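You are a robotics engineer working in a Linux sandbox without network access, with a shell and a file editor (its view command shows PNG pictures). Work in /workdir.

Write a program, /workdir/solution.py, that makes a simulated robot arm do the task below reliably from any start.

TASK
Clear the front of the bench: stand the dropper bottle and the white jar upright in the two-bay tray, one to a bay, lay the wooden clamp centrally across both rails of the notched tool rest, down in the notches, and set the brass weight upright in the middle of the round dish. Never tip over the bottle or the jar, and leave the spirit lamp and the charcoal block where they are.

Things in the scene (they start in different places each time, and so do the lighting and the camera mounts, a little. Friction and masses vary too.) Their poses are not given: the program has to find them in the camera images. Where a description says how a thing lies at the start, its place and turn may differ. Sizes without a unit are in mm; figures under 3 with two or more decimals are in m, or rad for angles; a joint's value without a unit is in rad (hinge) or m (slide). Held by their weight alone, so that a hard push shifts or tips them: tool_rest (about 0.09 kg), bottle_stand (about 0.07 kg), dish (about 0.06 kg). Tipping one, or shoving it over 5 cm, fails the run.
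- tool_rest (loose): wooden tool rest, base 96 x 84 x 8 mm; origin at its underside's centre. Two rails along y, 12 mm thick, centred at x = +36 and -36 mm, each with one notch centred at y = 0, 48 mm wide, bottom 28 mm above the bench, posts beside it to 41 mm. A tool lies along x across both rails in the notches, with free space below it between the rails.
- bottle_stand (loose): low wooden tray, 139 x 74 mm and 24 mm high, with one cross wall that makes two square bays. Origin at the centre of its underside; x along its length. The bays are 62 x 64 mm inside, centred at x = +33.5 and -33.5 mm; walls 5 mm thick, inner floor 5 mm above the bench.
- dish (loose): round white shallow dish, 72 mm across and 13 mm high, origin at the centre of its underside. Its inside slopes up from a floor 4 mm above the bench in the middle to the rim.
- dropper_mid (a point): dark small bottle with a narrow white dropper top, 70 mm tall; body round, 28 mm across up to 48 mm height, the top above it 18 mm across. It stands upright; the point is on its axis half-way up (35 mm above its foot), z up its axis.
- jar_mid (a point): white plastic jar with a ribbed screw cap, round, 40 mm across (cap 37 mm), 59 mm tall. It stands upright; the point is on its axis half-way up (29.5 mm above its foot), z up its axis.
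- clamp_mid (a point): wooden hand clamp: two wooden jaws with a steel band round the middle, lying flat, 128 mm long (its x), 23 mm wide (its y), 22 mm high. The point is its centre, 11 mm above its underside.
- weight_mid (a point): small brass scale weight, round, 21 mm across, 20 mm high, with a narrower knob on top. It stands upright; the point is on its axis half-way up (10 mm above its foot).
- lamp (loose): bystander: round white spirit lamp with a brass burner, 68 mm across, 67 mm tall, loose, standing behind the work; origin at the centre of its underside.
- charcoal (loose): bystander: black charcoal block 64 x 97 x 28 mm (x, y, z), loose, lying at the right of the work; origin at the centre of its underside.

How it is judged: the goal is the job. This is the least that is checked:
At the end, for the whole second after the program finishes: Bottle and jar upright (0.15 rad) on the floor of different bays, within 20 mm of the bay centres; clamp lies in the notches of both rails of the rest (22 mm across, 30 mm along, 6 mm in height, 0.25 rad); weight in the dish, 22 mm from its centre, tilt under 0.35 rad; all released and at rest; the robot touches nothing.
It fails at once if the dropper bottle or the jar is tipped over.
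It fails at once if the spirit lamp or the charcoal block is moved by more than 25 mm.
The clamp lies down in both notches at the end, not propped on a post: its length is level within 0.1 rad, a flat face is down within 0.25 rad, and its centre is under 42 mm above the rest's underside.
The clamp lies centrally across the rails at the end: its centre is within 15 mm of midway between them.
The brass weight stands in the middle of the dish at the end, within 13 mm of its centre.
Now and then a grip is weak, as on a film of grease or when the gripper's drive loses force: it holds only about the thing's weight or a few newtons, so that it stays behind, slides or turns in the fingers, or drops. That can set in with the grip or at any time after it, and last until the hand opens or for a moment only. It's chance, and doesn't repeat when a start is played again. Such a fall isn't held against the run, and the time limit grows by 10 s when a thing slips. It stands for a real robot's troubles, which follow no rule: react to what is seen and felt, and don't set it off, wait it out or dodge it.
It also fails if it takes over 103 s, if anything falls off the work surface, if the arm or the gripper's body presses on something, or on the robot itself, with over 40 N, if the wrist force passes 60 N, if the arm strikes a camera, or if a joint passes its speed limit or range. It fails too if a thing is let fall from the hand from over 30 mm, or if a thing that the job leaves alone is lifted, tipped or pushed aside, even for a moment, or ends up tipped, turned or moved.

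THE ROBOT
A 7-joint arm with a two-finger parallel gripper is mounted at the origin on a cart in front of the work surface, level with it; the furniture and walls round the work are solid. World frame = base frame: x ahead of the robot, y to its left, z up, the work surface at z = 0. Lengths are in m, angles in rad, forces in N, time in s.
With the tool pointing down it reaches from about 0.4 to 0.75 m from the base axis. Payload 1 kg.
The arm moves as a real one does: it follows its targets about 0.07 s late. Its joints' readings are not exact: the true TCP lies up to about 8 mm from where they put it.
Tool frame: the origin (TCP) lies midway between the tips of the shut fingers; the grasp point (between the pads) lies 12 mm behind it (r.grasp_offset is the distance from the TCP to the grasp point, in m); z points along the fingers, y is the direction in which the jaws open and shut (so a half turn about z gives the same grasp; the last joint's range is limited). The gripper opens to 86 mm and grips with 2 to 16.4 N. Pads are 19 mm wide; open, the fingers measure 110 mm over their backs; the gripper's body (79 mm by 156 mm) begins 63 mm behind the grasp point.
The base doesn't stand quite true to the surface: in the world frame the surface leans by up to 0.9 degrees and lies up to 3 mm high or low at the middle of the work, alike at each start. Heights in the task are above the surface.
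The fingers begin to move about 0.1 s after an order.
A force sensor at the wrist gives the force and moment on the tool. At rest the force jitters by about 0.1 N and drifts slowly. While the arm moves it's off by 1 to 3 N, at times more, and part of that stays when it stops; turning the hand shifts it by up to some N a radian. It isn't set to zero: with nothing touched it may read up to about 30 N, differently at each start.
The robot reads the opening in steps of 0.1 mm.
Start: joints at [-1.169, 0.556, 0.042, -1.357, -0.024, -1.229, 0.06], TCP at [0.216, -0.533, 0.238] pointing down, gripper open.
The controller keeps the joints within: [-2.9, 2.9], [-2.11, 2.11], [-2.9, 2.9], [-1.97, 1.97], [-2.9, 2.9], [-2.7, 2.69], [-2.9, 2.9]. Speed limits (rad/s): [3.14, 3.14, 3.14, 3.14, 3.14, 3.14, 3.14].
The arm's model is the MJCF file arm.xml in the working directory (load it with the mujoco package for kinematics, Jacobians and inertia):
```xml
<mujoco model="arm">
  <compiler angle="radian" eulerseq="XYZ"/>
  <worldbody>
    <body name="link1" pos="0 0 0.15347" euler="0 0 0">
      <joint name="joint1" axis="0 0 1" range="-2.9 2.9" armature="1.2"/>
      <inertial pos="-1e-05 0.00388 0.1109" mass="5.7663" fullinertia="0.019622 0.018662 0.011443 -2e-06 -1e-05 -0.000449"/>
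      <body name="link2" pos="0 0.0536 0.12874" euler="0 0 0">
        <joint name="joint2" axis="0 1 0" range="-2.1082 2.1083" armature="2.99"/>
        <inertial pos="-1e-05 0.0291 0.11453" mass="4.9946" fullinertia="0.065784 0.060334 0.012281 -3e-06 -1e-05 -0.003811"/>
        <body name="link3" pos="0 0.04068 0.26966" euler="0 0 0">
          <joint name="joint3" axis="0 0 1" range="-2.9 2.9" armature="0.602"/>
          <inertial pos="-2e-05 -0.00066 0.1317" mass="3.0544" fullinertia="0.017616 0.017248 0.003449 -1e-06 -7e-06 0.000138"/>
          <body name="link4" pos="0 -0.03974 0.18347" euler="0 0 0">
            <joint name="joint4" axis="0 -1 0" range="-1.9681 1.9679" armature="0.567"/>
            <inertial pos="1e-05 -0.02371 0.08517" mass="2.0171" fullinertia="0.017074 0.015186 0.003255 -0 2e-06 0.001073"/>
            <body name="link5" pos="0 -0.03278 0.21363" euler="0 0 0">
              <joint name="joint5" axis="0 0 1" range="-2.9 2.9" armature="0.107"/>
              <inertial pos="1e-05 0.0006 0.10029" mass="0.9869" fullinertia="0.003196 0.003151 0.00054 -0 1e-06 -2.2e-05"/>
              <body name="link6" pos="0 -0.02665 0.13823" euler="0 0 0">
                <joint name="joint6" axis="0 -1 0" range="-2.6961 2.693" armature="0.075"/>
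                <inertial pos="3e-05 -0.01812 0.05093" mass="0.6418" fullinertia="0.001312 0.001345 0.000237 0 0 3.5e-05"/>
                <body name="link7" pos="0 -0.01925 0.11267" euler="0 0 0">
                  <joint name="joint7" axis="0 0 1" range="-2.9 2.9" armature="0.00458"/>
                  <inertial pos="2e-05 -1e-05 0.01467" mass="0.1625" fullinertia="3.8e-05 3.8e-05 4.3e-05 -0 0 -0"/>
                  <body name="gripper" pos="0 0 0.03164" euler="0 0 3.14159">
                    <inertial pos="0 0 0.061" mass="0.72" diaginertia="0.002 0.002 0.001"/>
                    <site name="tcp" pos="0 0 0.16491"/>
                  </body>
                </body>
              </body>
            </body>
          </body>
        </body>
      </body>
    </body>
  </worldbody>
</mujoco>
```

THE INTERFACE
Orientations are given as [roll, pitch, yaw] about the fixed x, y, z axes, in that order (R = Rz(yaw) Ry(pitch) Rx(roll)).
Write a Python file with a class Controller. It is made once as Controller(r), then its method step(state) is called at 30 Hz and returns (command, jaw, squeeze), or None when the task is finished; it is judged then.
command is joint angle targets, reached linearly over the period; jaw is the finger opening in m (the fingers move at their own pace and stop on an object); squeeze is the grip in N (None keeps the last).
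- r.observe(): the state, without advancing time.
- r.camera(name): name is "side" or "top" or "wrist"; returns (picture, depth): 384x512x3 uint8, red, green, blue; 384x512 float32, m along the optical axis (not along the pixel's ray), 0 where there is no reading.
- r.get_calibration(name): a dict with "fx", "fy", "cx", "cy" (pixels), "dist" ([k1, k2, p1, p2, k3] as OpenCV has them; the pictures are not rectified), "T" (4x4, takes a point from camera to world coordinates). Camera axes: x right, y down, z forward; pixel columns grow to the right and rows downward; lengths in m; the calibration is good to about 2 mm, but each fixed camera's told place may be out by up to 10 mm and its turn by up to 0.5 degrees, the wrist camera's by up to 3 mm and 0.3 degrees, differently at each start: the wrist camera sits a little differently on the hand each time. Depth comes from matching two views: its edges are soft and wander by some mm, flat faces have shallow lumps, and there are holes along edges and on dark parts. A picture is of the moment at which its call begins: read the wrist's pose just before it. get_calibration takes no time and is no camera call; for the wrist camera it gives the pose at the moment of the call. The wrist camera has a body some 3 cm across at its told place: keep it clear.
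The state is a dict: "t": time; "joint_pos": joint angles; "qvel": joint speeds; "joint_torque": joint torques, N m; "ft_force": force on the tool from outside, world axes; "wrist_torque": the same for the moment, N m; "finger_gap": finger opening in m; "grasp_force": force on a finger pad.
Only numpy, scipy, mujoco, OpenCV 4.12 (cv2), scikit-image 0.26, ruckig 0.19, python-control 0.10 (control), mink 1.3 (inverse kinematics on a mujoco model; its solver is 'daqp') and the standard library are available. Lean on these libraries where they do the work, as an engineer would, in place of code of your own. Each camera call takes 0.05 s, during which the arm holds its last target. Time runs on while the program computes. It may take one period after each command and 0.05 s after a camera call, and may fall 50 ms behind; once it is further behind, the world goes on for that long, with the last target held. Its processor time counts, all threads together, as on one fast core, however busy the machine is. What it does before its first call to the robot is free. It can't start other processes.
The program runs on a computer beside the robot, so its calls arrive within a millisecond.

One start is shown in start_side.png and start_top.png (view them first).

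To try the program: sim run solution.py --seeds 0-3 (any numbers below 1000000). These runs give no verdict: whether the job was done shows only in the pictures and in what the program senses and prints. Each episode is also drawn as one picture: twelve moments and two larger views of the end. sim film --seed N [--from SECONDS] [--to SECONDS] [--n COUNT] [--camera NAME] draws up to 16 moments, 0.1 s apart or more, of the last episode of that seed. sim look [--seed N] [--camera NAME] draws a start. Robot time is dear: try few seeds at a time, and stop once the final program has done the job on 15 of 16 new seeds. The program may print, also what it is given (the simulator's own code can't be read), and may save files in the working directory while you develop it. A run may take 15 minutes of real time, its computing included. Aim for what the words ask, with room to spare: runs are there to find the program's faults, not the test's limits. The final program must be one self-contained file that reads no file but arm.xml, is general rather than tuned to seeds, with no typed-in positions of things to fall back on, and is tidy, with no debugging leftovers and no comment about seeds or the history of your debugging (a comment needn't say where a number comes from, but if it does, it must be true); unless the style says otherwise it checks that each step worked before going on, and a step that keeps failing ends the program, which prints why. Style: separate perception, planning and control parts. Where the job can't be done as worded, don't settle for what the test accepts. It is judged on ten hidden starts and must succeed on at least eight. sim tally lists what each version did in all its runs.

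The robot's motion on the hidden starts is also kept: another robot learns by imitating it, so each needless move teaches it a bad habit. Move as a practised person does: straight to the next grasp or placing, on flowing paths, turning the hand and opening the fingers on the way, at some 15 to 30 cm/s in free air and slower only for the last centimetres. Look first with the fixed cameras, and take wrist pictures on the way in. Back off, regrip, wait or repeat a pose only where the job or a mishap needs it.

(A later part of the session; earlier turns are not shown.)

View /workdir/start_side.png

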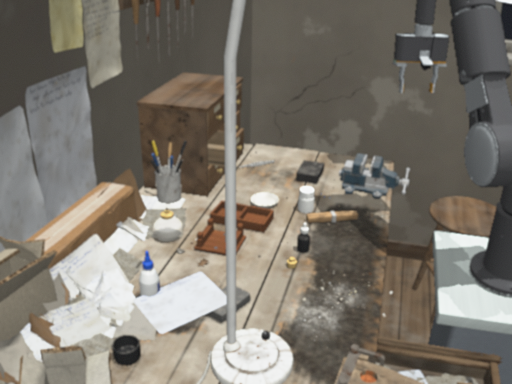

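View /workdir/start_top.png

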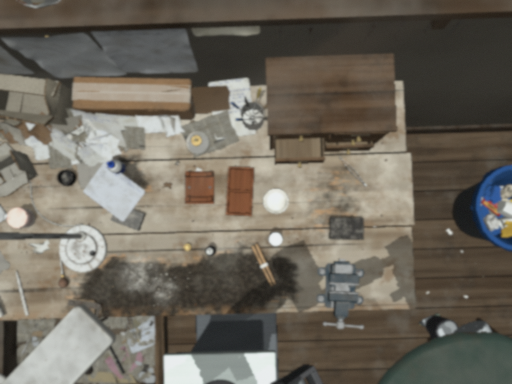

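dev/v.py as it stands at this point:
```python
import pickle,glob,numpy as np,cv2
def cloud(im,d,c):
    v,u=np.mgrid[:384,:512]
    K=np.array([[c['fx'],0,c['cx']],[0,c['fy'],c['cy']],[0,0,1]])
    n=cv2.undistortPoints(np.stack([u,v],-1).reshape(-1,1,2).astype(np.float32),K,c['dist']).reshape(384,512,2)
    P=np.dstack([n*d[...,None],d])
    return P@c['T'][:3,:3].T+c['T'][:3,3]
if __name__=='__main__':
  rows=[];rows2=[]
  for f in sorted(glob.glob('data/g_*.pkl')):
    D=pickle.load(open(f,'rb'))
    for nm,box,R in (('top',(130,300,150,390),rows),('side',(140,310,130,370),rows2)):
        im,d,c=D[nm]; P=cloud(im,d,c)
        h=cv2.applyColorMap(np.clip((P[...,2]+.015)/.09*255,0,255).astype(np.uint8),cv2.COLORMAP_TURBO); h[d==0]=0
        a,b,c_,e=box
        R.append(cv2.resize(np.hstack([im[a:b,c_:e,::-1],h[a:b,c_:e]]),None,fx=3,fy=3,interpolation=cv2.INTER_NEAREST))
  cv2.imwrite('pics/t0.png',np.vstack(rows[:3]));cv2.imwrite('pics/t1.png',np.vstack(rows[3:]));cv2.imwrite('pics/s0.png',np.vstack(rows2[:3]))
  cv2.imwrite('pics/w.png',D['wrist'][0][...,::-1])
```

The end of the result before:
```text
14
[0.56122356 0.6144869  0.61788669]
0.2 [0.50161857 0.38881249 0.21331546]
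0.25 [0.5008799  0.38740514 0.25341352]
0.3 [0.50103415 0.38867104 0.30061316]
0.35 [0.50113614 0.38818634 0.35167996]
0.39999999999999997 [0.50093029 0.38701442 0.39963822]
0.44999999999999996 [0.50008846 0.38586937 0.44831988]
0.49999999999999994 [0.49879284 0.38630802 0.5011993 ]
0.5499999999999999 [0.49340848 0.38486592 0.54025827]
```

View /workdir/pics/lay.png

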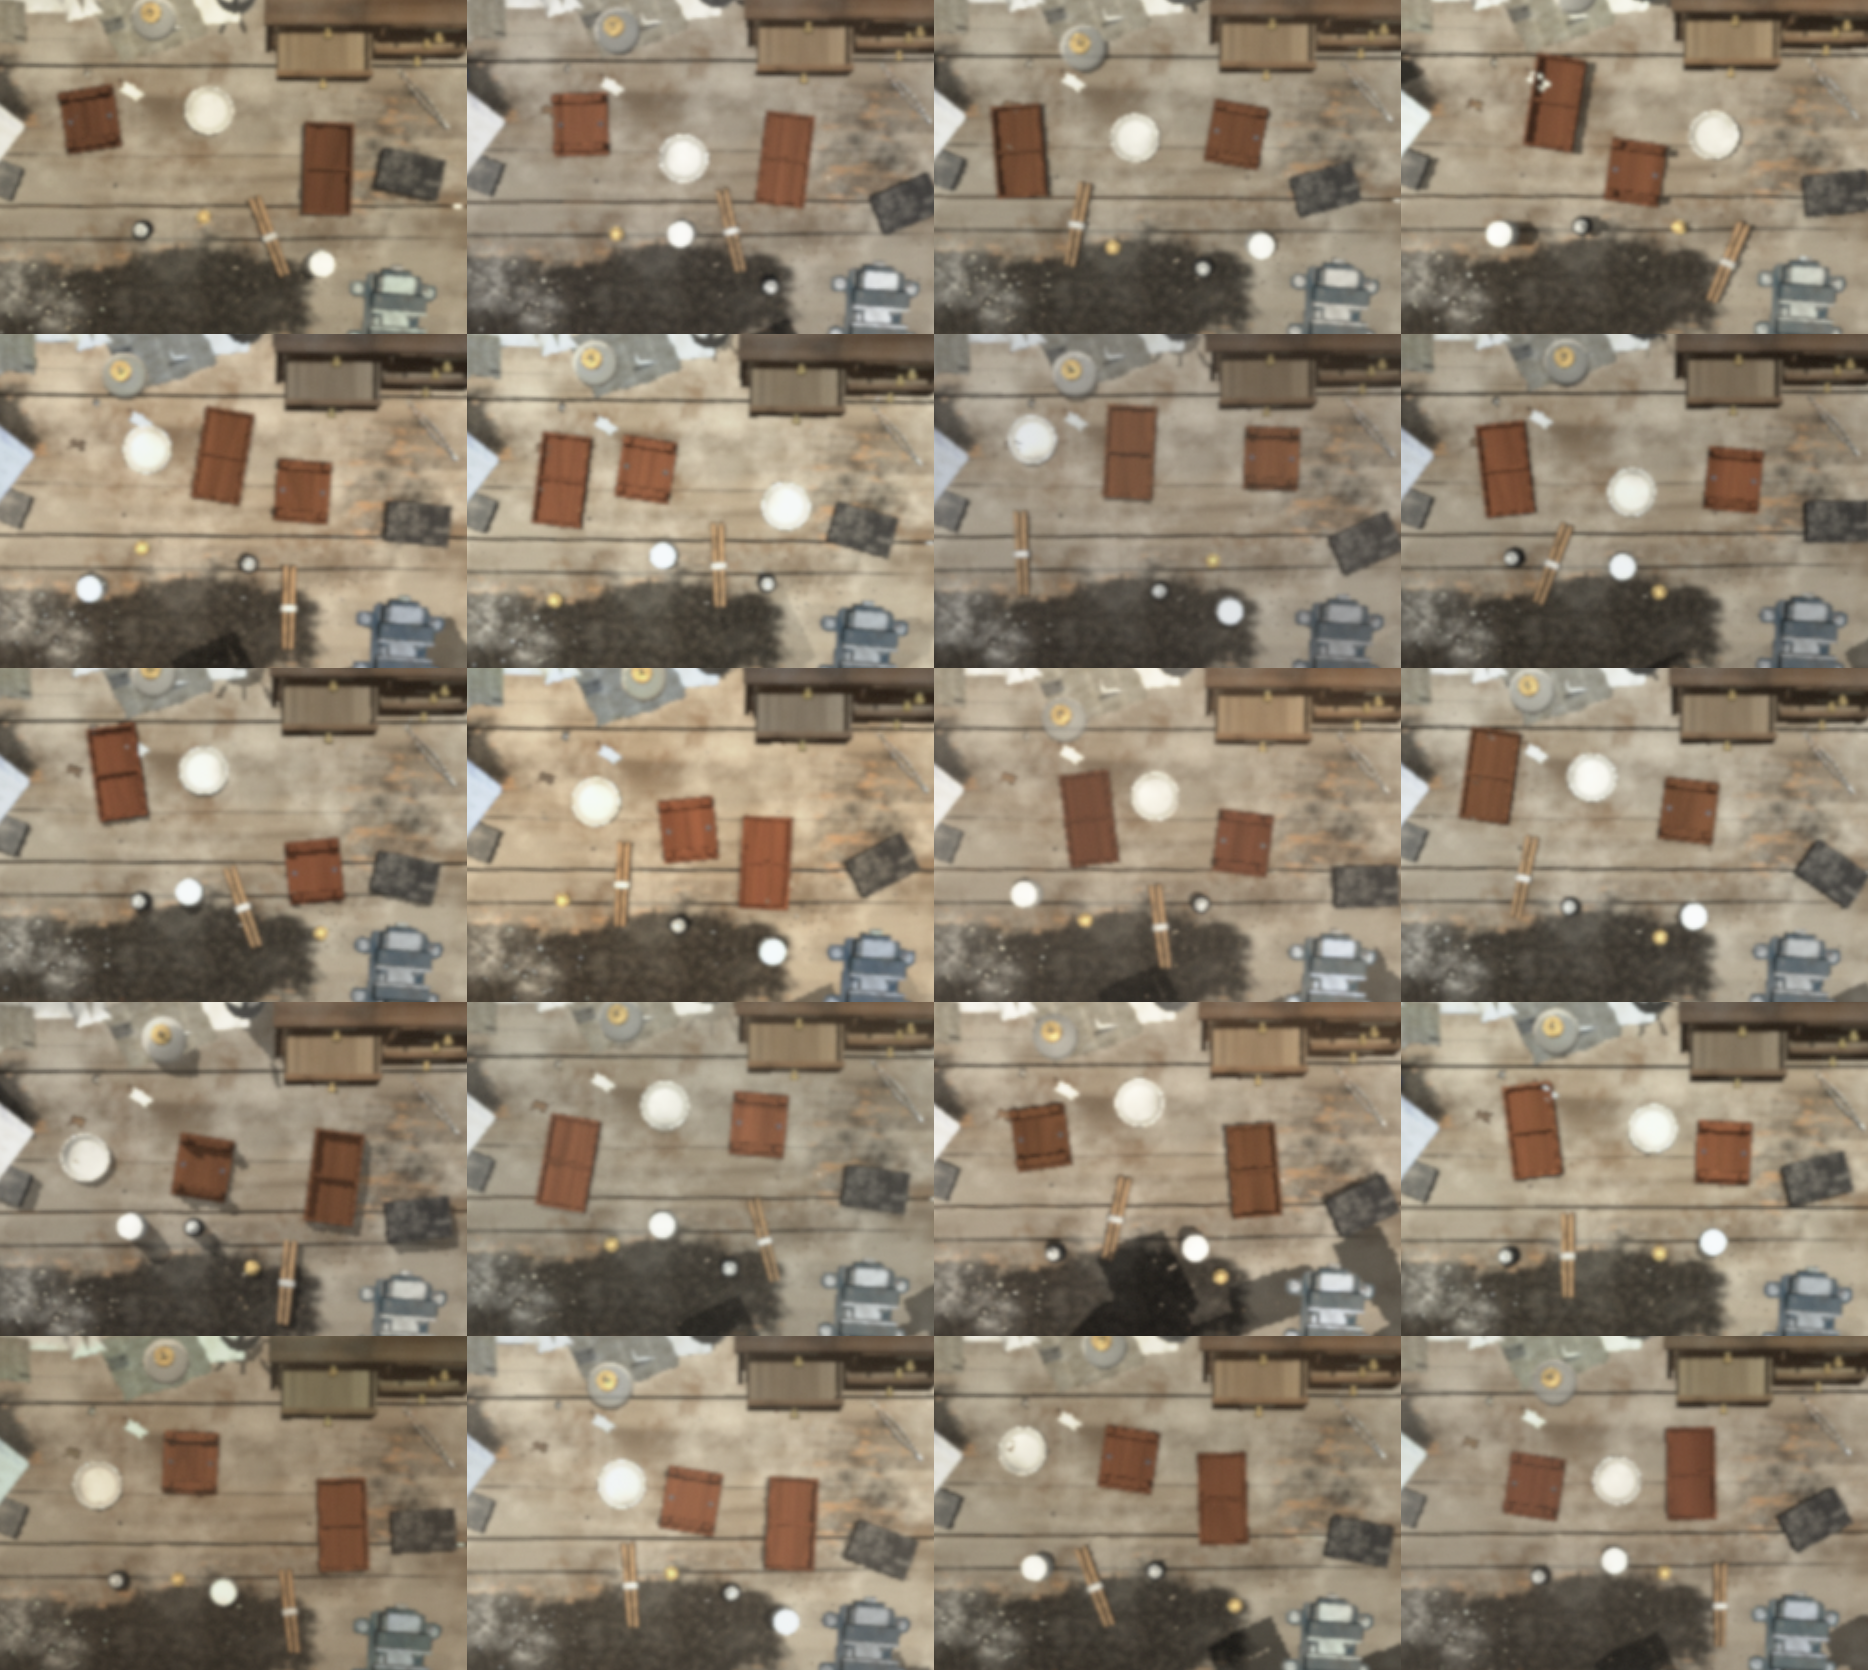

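```bash
cd /workdir; cat > dev/k.py <<'E'
import pickle,glob,numpy as np,cv2,sys,mujoco,time
sys.path.insert(0,'dev')
from v import cloud
from scipy.spatial import cKDTree
from scipy.optimize import least_squares
np.set_printoptions(precision=3,suppress=True,linewidth=150)
D=pickle.load(open(sorted(glob.glob('data/g_*.pkl'))[3],'rb'))
P=cloud(*D['top']);k=(D['top'][1]>0)&(abs(P[...,0]-.33)<.2)&(P[...,1]>0)&(P[...,2]>.45);L=P[k];print(L.min(0),L.max(0))
L=L[L[:,2]>.6]
L=np.vstack([L,L-[0,0,.03]]);tr=cKDTree(L)
m=mujoco.MjModel.from_xml_path('arm.xml');d=mujoco.MjData(m)
from scipy.spatial.transform import Rotation as Ro
def ik(p,yaw,q3):
    R=Ro.from_euler('xyz',[np.pi,0,yaw]).as_matrix()
    def f(q):
        d.qpos[:]=q;mujoco.mj_kinematics(m,d)
        return np.r_[d.site_xpos[0]-p,Ro.from_matrix(R.T@d.site_xmat[0].reshape(3,3)).as_rotvec(),q[2]-q3]
    s=least_squares(f,[0,.5,0,-1.4,0,-1.2,0],bounds=(m.jnt_range[:,0],m.jnt_range[:,1]));f(s.x);return s.x,s.cost
for p in([.38,.13,.02],[.38,.13,.13],[.48,.13,.13],[.55,.14,.13],[.65,.13,.13],[.69,.1,.13],[.37,-.05,.02],[.37,-.25,.02]):
  for q3 in(-.4,0,.4,.8):
    q,c=ik(np.array(p),0,q3)
    pts=np.vstack([np.linspace(d.xpos[i],d.xpos[i+1],10) for i in range(2,8)])
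    print(p,q3,q,'%.0e'%c,'clear %.3f'%tr.query(pts)[0].min(),d.xpos[4],d.xpos[6])
E
python dev/k.py; sim look --seed 3 --camera wrist; sim look --seed 3; sim look --seed 3 --camera foo
```

```text
[0.251 0.112 0.454] [0.379 0.325 0.63 ]
[0.38, 0.13, 0.02] -0.4 [ 0.661  0.751 -0.4   -1.968  0.553 -0.531 -0.128] 2e-06 clear 0.036 [0.2   0.228 0.624] [0.384 0.15  0.329]
[0.38, 0.13, 0.02] 0 [ 0.385  0.659 -0.005 -1.968  0.015 -0.528  0.367] 1e-03 clear 0.008 [0.237 0.155 0.641] [0.419 0.163 0.334]
[0.38, 0.13, 0.02] 0.4 [ 0.092  0.626  0.392 -1.968 -0.369 -0.645  0.721] 4e-03 clear 0.019 [0.271 0.083 0.641] [0.453 0.172 0.347]
[0.38, 0.13, 0.02] 0.8 [-0.182  0.672  0.791 -1.968 -0.64  -0.813  0.978] 7e-03 clear 0.070 [0.311 0.01  0.619] [0.481 0.179 0.355]
[0.38, 0.13, 0.13] -0.4 [ 0.686  0.502 -0.4   -1.927  0.274 -0.765  0.131] 3e-15 clear 0.019 [0.122 0.174 0.687] [0.377 0.149 0.439]
[0.38, 0.13, 0.13] 0 [ 0.387  0.402 -0.002 -1.968  0.003 -0.777  0.383] 2e-04 clear 0.023 [0.144 0.117 0.699] [0.393 0.154 0.447]
[0.38, 0.13, 0.13] 0.4 [ 0.079  0.365  0.396 -1.968 -0.177 -0.857  0.569] 2e-03 clear 0.011 [0.171 0.071 0.7  ] [0.42  0.163 0.461]
[0.38, 0.13, 0.13] 0.8 [-0.214  0.371  0.794 -1.968 -0.312 -0.954  0.735] 4e-03 clear 0.011 [0.2   0.024 0.694] [0.443 0.169 0.476]
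[0.48, 0.13, 0.13] -0.4 [ 0.569  0.663 -0.4   -1.637  0.31  -0.904  0.052] 1e-31 clear 0.001 [0.194 0.192 0.649] [0.479 0.149 0.439]
[0.48, 0.13, 0.13] 0 [ 0.313  0.538 -0.    -1.753  0.    -0.851  0.313] 3e-16 clear 0.007 [0.204 0.123 0.671] [0.474 0.148 0.439]
[0.48, 0.13, 0.13] 0.4 [ 0.024  0.473  0.4   -1.87  -0.24  -0.845  0.544] 2e-15 clear 0.017 [0.219 0.063 0.678] [0.47  0.146 0.439]
[0.48, 0.13, 0.13] 0.8 [-0.267  0.467  0.8   -1.968 -0.431 -0.883  0.761] 2e-06 clear 0.048 [0.239 0.004 0.674] [0.468 0.144 0.44 ]
[0.55, 0.14, 0.13] -0.4 [ 0.514  0.785 -0.4   -1.4    0.328 -1.022  0.048] 3e-24 clear 0.003 [0.241 0.202 0.614] [0.549 0.159 0.439]
[0.55, 0.14, 0.13] 0 [ 0.292  0.661  0.    -1.517 -0.    -0.964  0.292] 1e-21 clear 0.002 [0.251 0.132 0.64 ] [0.544 0.158 0.439]
[0.55, 0.14, 0.13] 0.4 [ 0.029  0.598  0.4   -1.639 -0.271 -0.96   0.523] 2e-25 clear 0.021 [0.266 0.066 0.648] [0.54  0.157 0.439]
[0.55, 0.14, 0.13] 0.8 [-0.24   0.6    0.8   -1.749 -0.499 -1.008  0.747] 2e-23 clear 0.072 [ 0.287 -0.002  0.64 ] [0.537 0.154 0.439]
[0.65, 0.13, 0.13] -0.4 [ 0.398  0.969 -0.4   -1.019  0.35  -1.214  0.036] 1e-26 clear 0.035 [0.314 0.195 0.552] [0.649 0.149 0.439]
[0.65, 0.13, 0.13] 0 [ 0.234  0.85   0.    -1.136 -0.    -1.155  0.234] 4e-24 clear 0.005 [0.319 0.132 0.581] [0.646 0.149 0.439]
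[0.65, 0.13, 0.13] 0.4 [ 0.021  0.785  0.4   -1.264 -0.306 -1.151  0.44 ] 2e-19 clear 0.046 [0.33  0.065 0.592] [0.642 0.147 0.439]
[0.65, 0.13, 0.13] 0.8 [-0.208  0.79   0.8   -1.384 -0.576 -1.207  0.646] 5e-23 clear 0.109 [ 0.348 -0.006  0.581] [0.638 0.145 0.439]
[0.69, 0.1, 0.13] -0.4 [ 0.316  1.046 -0.4   -0.851  0.357 -1.299  0.007] 4e-21 clear 0.055 [0.347 0.174 0.523] [0.69  0.119 0.439]
[0.69, 0.1, 0.13] 0 [ 0.179  0.932  0.    -0.967 -0.    -1.243  0.179] 2e-19 clear 0.021 [0.348 0.118 0.553] [0.687 0.119 0.439]
[0.69, 0.1, 0.13] 0.4 [-0.01   0.864  0.4   -1.099 -0.319 -1.236  0.366] 4e-29 clear 0.061 [0.355 0.054 0.565] [0.683 0.118 0.439]
[0.69, 0.1, 0.13] 0.8 [-0.22   0.864  0.8   -1.223 -0.604 -1.29   0.558] 5e-31 clear 0.121 [ 0.369 -0.014  0.555] [0.68  0.116 0.439]
[0.37, -0.05, 0.02] -0.4 [ 0.198  0.753 -0.403 -1.968  0.555 -0.538 -0.595] 4e-04 clear 0.030 [0.281 0.115 0.623] [ 0.41  -0.039  0.329]
[0.37, -0.05, 0.02] 0 [-0.079  0.652 -0.008 -1.968  0.023 -0.543 -0.105] 3e-03 clear 0.093 [0.278 0.033 0.643] [ 0.447 -0.043  0.337]
[0.37, -0.05, 0.02] 0.4 [-0.371  0.612  0.39  -1.968 -0.346 -0.662  0.238] 7e-03 clear 0.156 [ 0.275 -0.045  0.644] [ 0.48  -0.049  0.353]
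[0.37, -0.05, 0.02] 0.8 [-0.645  0.653  0.79  -1.968 -0.608 -0.826  0.491] 1e-02 clear 0.206 [ 0.278 -0.126  0.625] [ 0.509 -0.055  0.363]
[0.37, -0.25, 0.02] -0.4 [-0.278  0.798 -0.4   -1.844  0.513 -0.604 -0.999] 2e-19 clear 0.131 [ 0.317 -0.031  0.61 ] [ 0.386 -0.24   0.329]
[0.37, -0.25, 0.02] 0 [-0.541  0.669 -0.001 -1.968  0.002 -0.506 -0.543] 1e-05 clear 0.189 [ 0.269 -0.098  0.638] [ 0.384 -0.236  0.33 ]
[0.37, -0.25, 0.02] 0.4 [-0.833  0.646  0.396 -1.968 -0.404 -0.619 -0.173] 1e-03 clear 0.239 [ 0.234 -0.172  0.635] [ 0.412 -0.258  0.338]
[0.37, -0.25, 0.02] 0.8 [-1.107  0.699  0.794 -1.968 -0.687 -0.796  0.089] 3e-03 clear 0.294 [ 0.2   -0.25   0.611] [ 0.435 -0.277  0.345]
picture: /workdir/pics/look_1.png
picture: /workdir/pics/look_2.png
refused: cameras: side, top, wrist
```

```bash
cd /workdir; cat > dev/probe.py <<'E'
import numpy as np, pickle, mujoco
from scipy.optimize import least_squares
from scipy.spatial.transform import Rotation as Ro
m=mujoco.MjModel.from_xml_path('arm.xml');d=mujoco.MjData(m)
def ik(p,yaw,q3,tilt=0):
    R=Ro.from_euler('xyz',[np.pi,tilt,yaw]).as_matrix()
    def f(q):
        d.qpos[:]=q;mujoco.mj_kinematics(m,d)
        return np.r_[d.site_xpos[0]-p,Ro.from_matrix(R.T@d.site_xmat[0].reshape(3,3)).as_rotvec(),.01*(q[2]-q3)]
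    return least_squares(f,[0,.5,0,-1.4,0,-1.2,0],bounds=(m.jnt_range[:,0]+.03,m.jnt_range[:,1]-.03)).x
W=[(ik([.45,-.2,.16],0,.3),.085),(ik([.45,-.1,.11],0,.3),.06),(ik([.46,-.02,.11],0,.3),.04),(ik([.57,-.1,.11],0,.5),.02),(ik([.58,-.2,.11],0,.5),.0),(ik([.6,0.02,.11],0,.8),.085)]
class Controller:
    def __init__(s,r): s.r=r; s.g=s.run(); s.log=[]
    def snap(s,names):
        o={'st':s.r.observe()}
        for n in names:
            c=s.r.get_calibration(n);o[n]=(*s.r.camera(n),c)
        return o
    def run(s):
        S=[s.snap(['top','side','wrist']),s.snap(['top'])];q=s.r.observe()['joint_pos']
        for k,(w,j) in enumerate(W):
            N=70 if k==0 else 30
            for i in range(N):
                u=(i+1)/N;s.c=q+(w-q)*(10*u**3-15*u**4+6*u**5);yield s.c,j,10
                if i==N//2:S.append(s.snap(['wrist']))
            q=w
            for i in range(10):yield q,j,10
            S.append(s.snap(['wrist','top','side']))
        pickle.dump((S,s.log),open('data/probe.pkl','wb'))
    def step(s,st):
        c=next(s.g,None)
        if c: s.log.append((st,c))
        return c
E
sim run dev/probe.py --seeds 3; cat > dev/v4.py <<'E'
import pickle,glob,numpy as np,cv2,sys
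sys.path.insert(0,'dev')
from v import cloud
S,log=pickle.load(open('data/probe.pkl','rb'))
T=[]
for s in S[3:]:
    if 'top' not in s: continue
    im,d,c=s['wrist'];P=cloud(im,d,c)
    h=cv2.applyColorMap(np.clip((P[...,2]+.01)/.07*255,0,255).astype(np.uint8),cv2.COLORMAP_TURBO); h[d==0]=0
    T.append(np.hstack([im[...,::-1],h]))
cv2.imwrite('pics/a.png',np.vstack([np.hstack(T[i:i+2]) for i in (0,2,4)]))
cv2.imwrite('pics/b.png',np.vstack([np.hstack([S[i]['top'][0],S[i]['side'][0],S[i-1]['wrist'][0]]) for i in (5,7,13)])[...,::-1])
E
python dev/v4.py
```

View /workdir/pics/a.png

View /workdir/pics/b.png

```text
seed 3: ran (12.03 s)
  peaks (forces smoothed over 0.04 s; joint_speed as a share of its limit): {'wrist_N': 4.7, 'joint_speed': 0.32}
seed 3 drawn, picture: /workdir/pics/film_21_3.png
1 run
```

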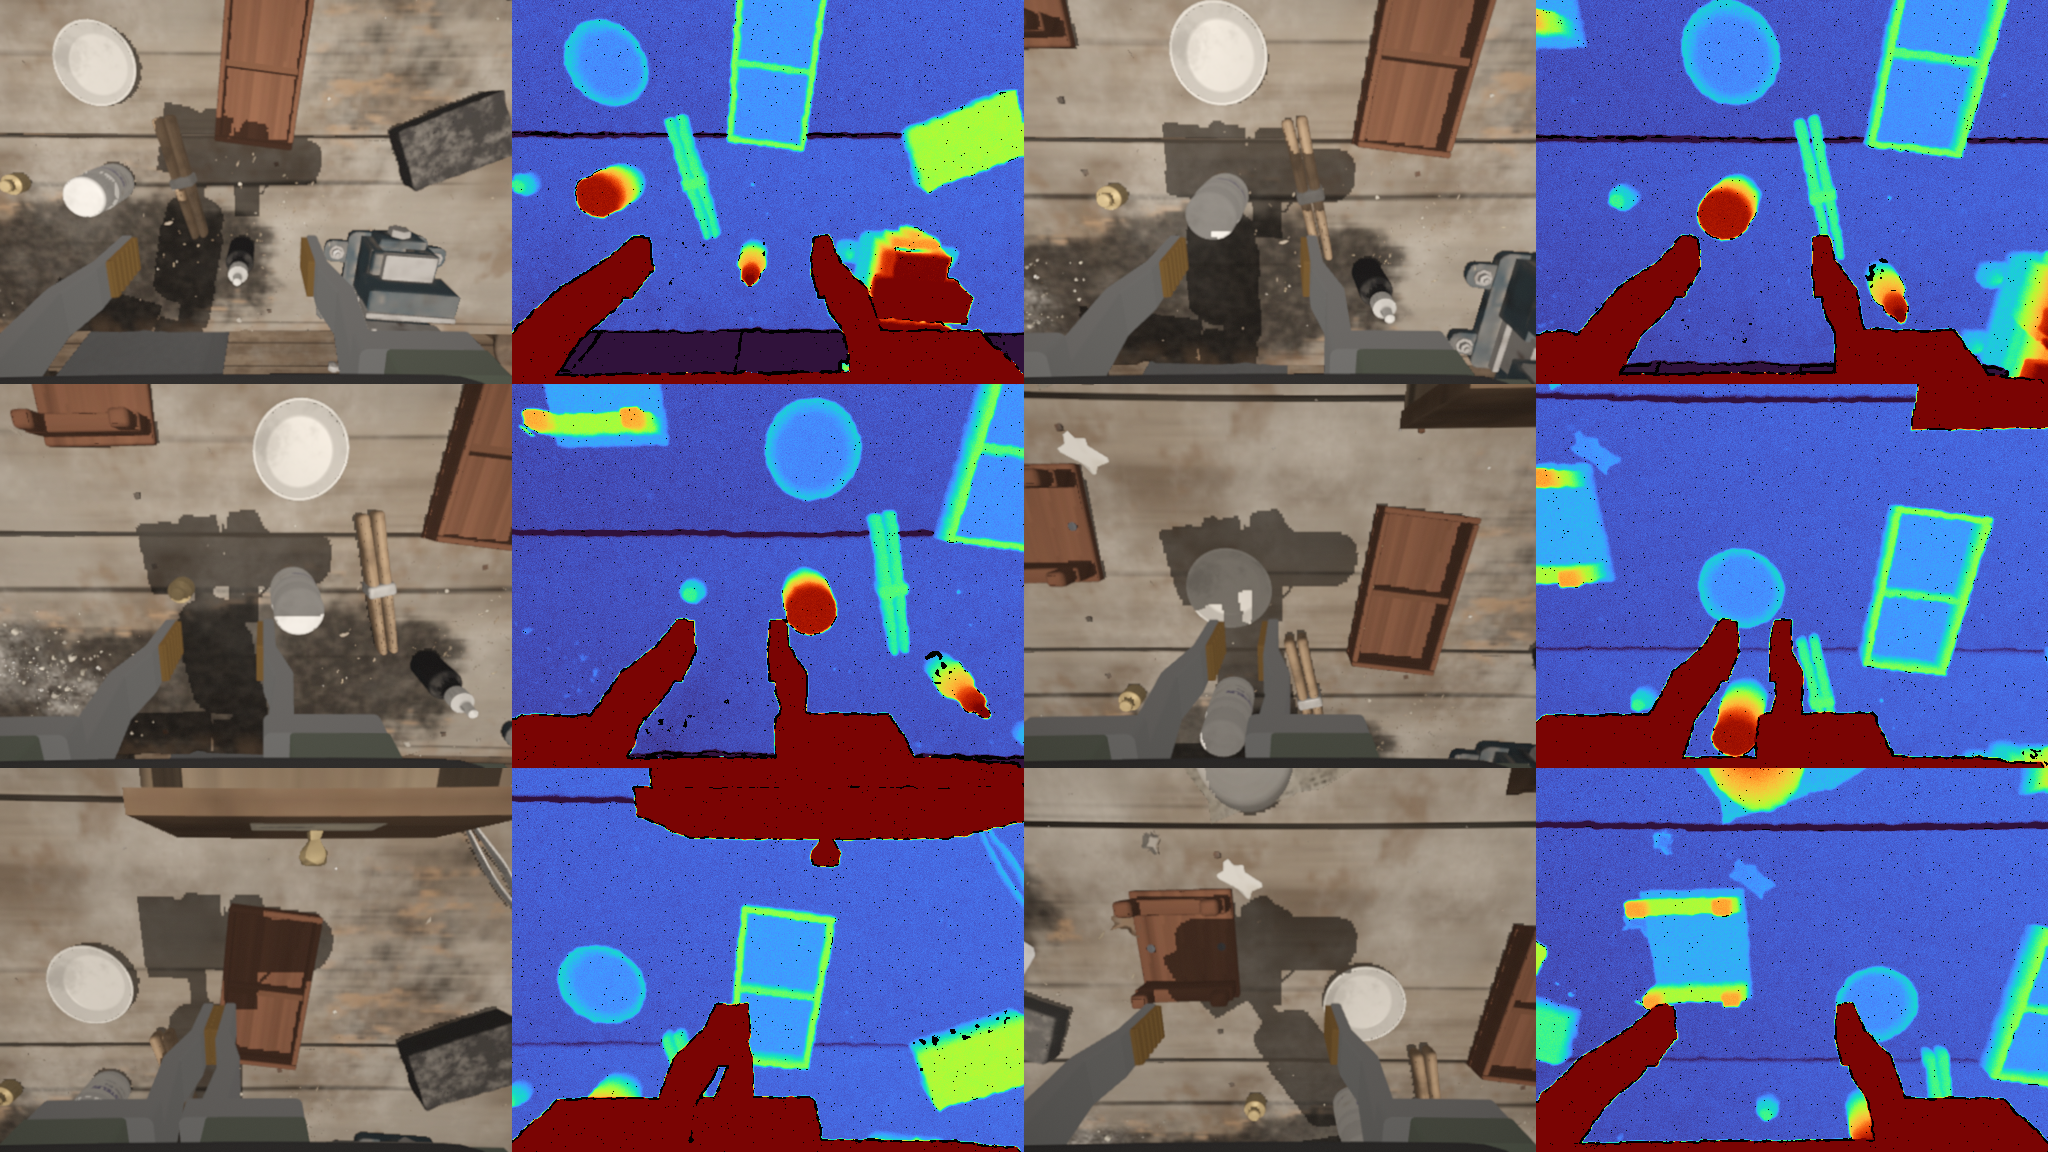

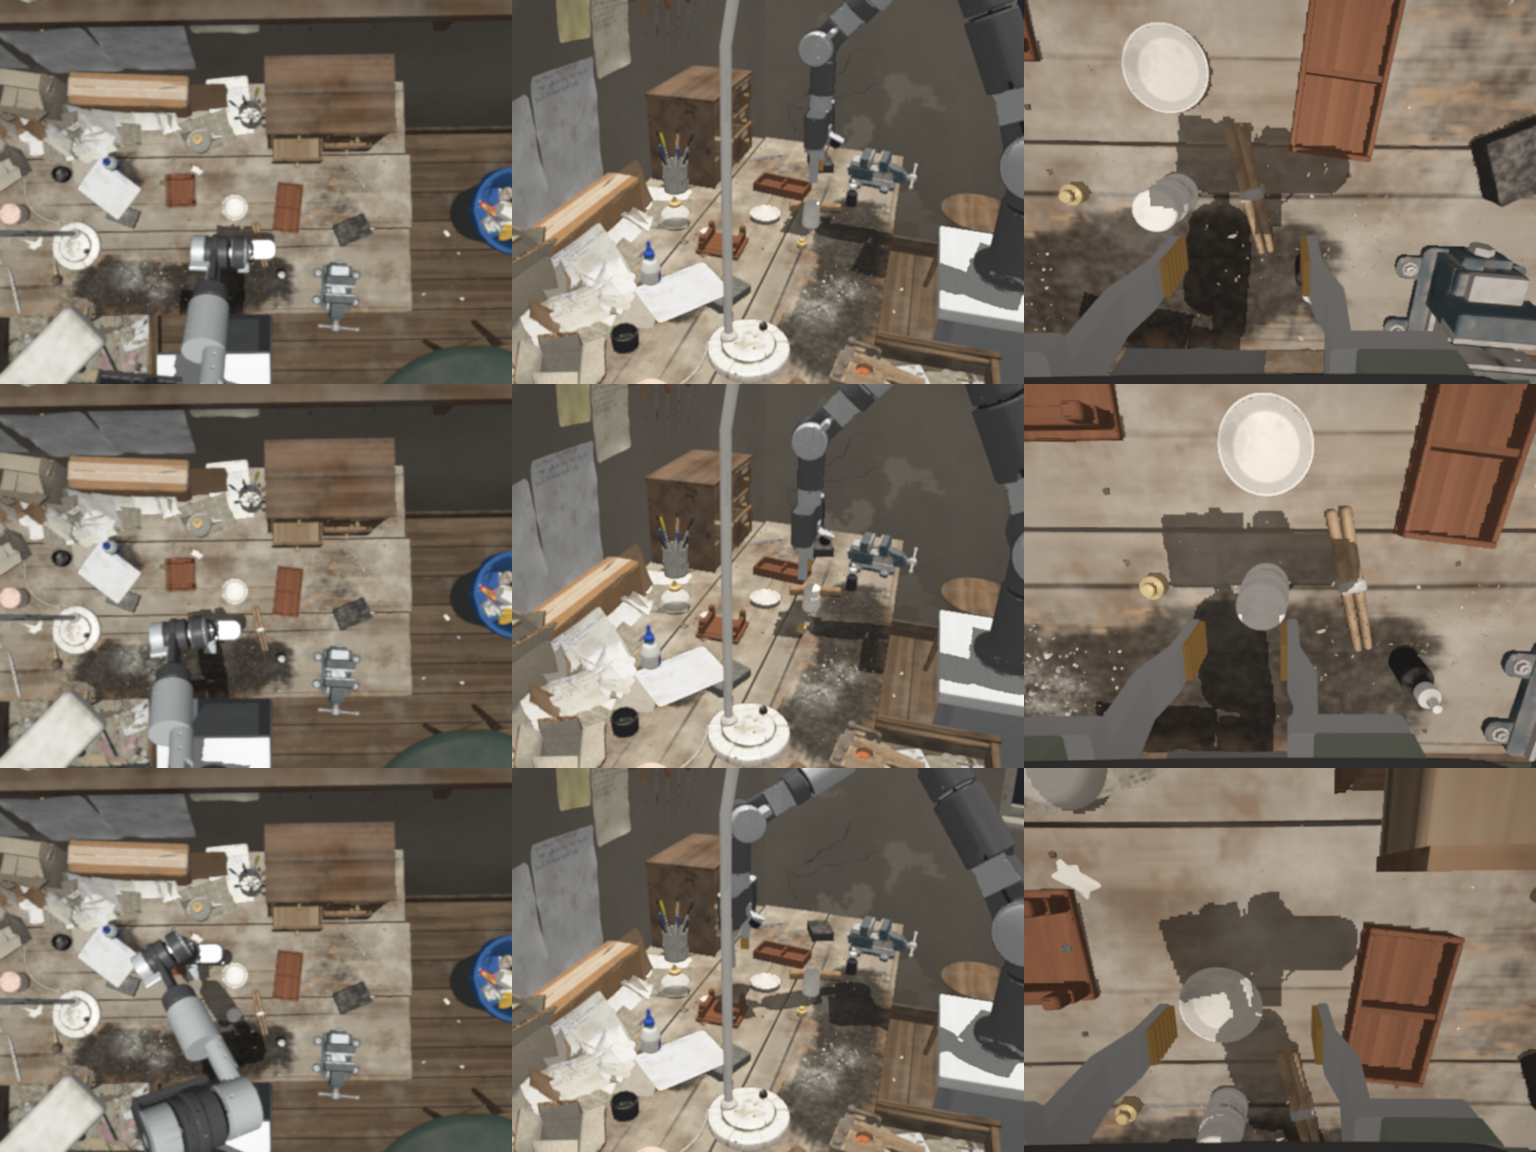

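```bash
cd /workdir; cat > dev/v5.py <<'E'
import pickle,glob,numpy as np,cv2,sys,mujoco
sys.path.insert(0,'dev')
from v import cloud
np.set_printoptions(precision=4,suppress=True,linewidth=170)
m=mujoco.MjModel.from_xml_path('arm.xml');d=mujoco.MjData(m)
def fk(q):
    d.qpos[:]=q;mujoco.mj_kinematics(m,d);T=np.eye(4);T[:3,:3]=d.site_xmat[0].reshape(3,3);T[:3,3]=d.site_xpos[0];return T
S,log=pickle.load(open('data/probe.pkl','rb'))
def sc(P,a,b,ra,rb,s,col=(0,0,0),img=None):
    if img is None:
        img=np.full((int((rb[1]-rb[0])*s),int((ra[1]-ra[0])*s),3),255,np.uint8)
        st=.01 if s>2000 else .05
        for x in np.arange(np.ceil(ra[0]/st)*st,ra[1],st):img[:,min(int((x-ra[0])*s),img.shape[1]-1)]=(0,0,255) if abs(x)<1e-6 else 210
        for x in np.arange(np.ceil(rb[0]/st)*st,rb[1],st):img[min(int((x-rb[0])*s),img.shape[0]-1)]=(0,0,255) if abs(x)<1e-6 else 210
    u=((P[:,a]-ra[0])*s).astype(int);v=((P[:,b]-rb[0])*s).astype(int);k=(u>=0)&(v>=0)&(u<img.shape[1])&(v<img.shape[0]);img[v[k],u[k]]=col;return img
R=[]
for i in (3,7,11):
    s=S[i];T=fk(s['st']['joint_pos']);im,dd,c=s['wrist'];P=cloud(im,dd,dict(c,T=np.linalg.inv(T)@c['T']))[(dd>0)&(dd<.2)]
    print(s['st']['finger_gap'])
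    R.append(np.hstack([sc(P,1,2,(-.11,.11),(-.1,.02),4000),sc(P,0,2,(-.05,.06),(-.1,.02),4000)]))
cv2.imwrite('pics/a.png',np.vstack(R))
R=[]
for b in (3,4,5,6,7,8):
    A=[]
    for s in S:
        if 'side' not in s: continue
        fk(s['st']['joint_pos'])
        for n in('top','side'):
            P=cloud(*s[n])[s[n][1]>0];P=P[P[:,2]>.1];A.append((P-d.xpos[b])@d.xmat[b].reshape(3,3))
    A=np.vstack(A);A=A[(abs(A[:,:2])<.15).all(1)]
    R.append(np.vstack([sc(A,0,2,(-.15,.15),(-.1,.3),1000),sc(A,1,2,(-.15,.15),(-.1,.3),1000)]))
cv2.imwrite('pics/b.png',np.hstack(R))
for st,c in log[::6]:
    print('%.2f'%st['t'],(fk(st['joint_pos'])[:3,3]-fk(c[0])[:3,3])*1000,st['ft_force'],st['finger_gap'],c[1],st['grasp_force'])
E
python dev/v5.py
```

View /workdir/pics/a.png

View /workdir/pics/b.png

```text
0.084958
0.040018
0.000428
0.00 [-0.0364  0.1305 -0.2534] [3.3048 0.0712 0.4737] 0.085493 0.085 0.0
0.40 [-4.4865  1.0492 -4.8034] [ 2.995   0.2161 -0.4042] 0.085065 0.085 0.0
0.60 [-10.8399  -4.7585  -3.0485] [ 2.3401 -0.0143  0.9555] 0.084958 0.085 0.0
0.80 [-15.647  -10.9201   1.7907] [ 2.6484 -0.3699  0.5326] 0.084958 0.085 0.0
1.00 [-19.2841 -16.8791   4.2497] [ 2.7042 -0.3263  0.9167] 0.084958 0.085 0.0
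1.20 [-20.1841 -22.5351   5.1263] [ 2.763  -0.7558  0.6712] 0.084958 0.085 0.0
1.40 [-17.3891 -25.7968   5.3444] [ 3.096  -0.8387  0.8558] 0.084958 0.085 0.0
1.65 [-16.4923 -29.6494   4.8986] [ 1.3235 -0.6443  1.3726] 0.084958 0.085 0.0
1.85 [ -8.6555 -23.3763   4.1965] [ 2.4096 -1.676   1.2803] 0.084958 0.085 0.0
2.05 [ -3.7937 -15.5123   3.1348] [ 1.9265 -0.0805  0.9705] 0.084958 0.085 0.0
2.25 [-1.467  -7.6295  1.5578] [2.9211 0.0688 1.2351] 0.084958 0.085 0.0
2.45 [-0.3506 -1.9302  0.4233] [ 2.6244 -0.3226  0.8977] 0.084958 0.085 0.0
2.65 [-0.1611 -0.5809  0.0523] [ 2.6067 -0.2639  0.9909] 0.084958 0.085 0.0
2.85 [-0.1646 -0.5929  0.064 ] [ 2.6247 -0.4013  1.1335] 0.084958 0.085 0.0
3.20 [-0.3458 -3.7482  1.9022] [ 2.817  -0.7774  1.1895] 0.082925 0.06 0.0
3.40 [  1.34   -12.8058   9.8759] [ 2.4394 -0.922   1.246 ] 0.06099 0.06 0.0
3.60 [  2.843  -16.6911  12.6696] [ 2.2849 -0.2801  1.4115] 0.060027 0.06 0.0
3.85 [  3.0253 -10.1343   8.5106] [1.7935 0.3291 0.4218] 0.060027 0.06 0.0
4.05 [1.9629 0.3741 3.0994] [ 2.1673 -0.065   1.1223] 0.060027 0.06 0.0
4.25 [ 0.6941 -0.038   0.9117] [ 2.5179 -0.3483  1.234 ] 0.060027 0.06 0.0
4.45 [0.4746 0.224  0.3047] [ 2.1856 -0.4533  1.3637] 0.060027 0.04 0.0
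4.80 [-1.1356 -6.637   0.1279] [ 2.2658 -0.6696  1.039 ] 0.048792 0.04 0.0
5.00 [ -2.5391 -13.8361  -0.1063] [ 2.6002 -0.958   0.7652] 0.040125 0.04 0.0
5.25 [-0.7695 -9.6627 -0.0815] [2.9515 0.4059 1.2013] 0.040018 0.04 0.0
5.45 [-0.1565 -5.5794  0.0651] [3.2503 0.4848 1.6364] 0.040018 0.04 0.0
5.65 [-0.2321  0.6379 -0.1537] [2.8206 0.0896 0.932 ] 0.040018 0.04 0.0
5.85 [-0.1832  0.4322 -0.1347] [ 2.8366 -0.1061  0.9585] 0.040018 0.04 0.0
6.20 [-1.0421  0.8568  0.0044] [ 2.8554 -0.026   1.3699] 0.040018 0.02 0.0
6.40 [-15.7715   5.7002  -0.3563] [1.7552 0.3312 0.374 ] 0.022149 0.02 0.0
6.60 [-22.0781  13.744   -0.5814] [2.4437 0.1362 2.1617] 0.020009 0.02 0.0
6.85 [-19.8755  16.8414  -2.3605] [2.0936 1.9479 0.6898] 0.020009 0.02 0.0
7.05 [-7.6265  2.231  -3.3806] [ 3.3633 -0.9524  1.0068] 0.020009 0.02 0.0
7.25 [-1.3895 -0.3058 -1.3269] [ 2.832  -0.5077  1.2431] 0.020009 0.02 0.0
7.45 [-0.9934 -0.0118 -1.2477] [ 2.1748 -0.4267  1.0395] 0.020009 0.02 0.0
7.80 [-0.902   4.05   -0.8656] [ 2.4281 -0.3217  0.8578] 0.017976 0.0 0.0
8.00 [-0.9644 14.5368  2.4688] [2.2007 0.2314 1.5185] 0.000535 0.0 0.0
8.20 [-1.3039 17.8159  0.782 ] [ 1.9349 -0.4878  0.8552] 0.000428 0.0 0.0
8.45 [ 0.9147 14.7817  0.4164] [3.0662 0.4358 1.3   ] 0.000428 0.0 0.0
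8.65 [ 0.13    1.5918 -0.3   ] [2.9693 0.1087 1.2016] 0.000428 0.0 0.0
8.85 [ 0.2422  0.8408 -0.1006] [2.5801 0.0753 0.9822] 0.000428 0.0 0.0
9.05 [-0.0133  0.2792 -0.1359] [2.5449 0.0506 0.6838] 0.000428 0.085 0.0
9.40 [ -4.0037 -19.0285   1.0384] [ 1.9192 -1.0395  0.9423] 0.01177 0.085 0.0
9.60 [ -4.55   -43.8049   1.0243] [ 2.6429 -1.253   1.6619] 0.047187 0.085 0.0
9.85 [  1.2701 -29.4757  -2.4294] [3.0366 2.1095 1.2879] 0.083674 0.085 0.0
10.05 [  2.8052 -18.9815  -3.5674] [3.1159 2.902  0.436 ] 0.084958 0.085 0.0
10.25 [ 1.3625 -3.4562 -2.5772] [ 2.5078 -0.6872  0.6671] 0.084958 0.085 0.0
10.45 [ 0.7082 -2.7879 -0.8474] [ 2.2069 -0.4514  0.8391] 0.084958 0.085 0.0
```

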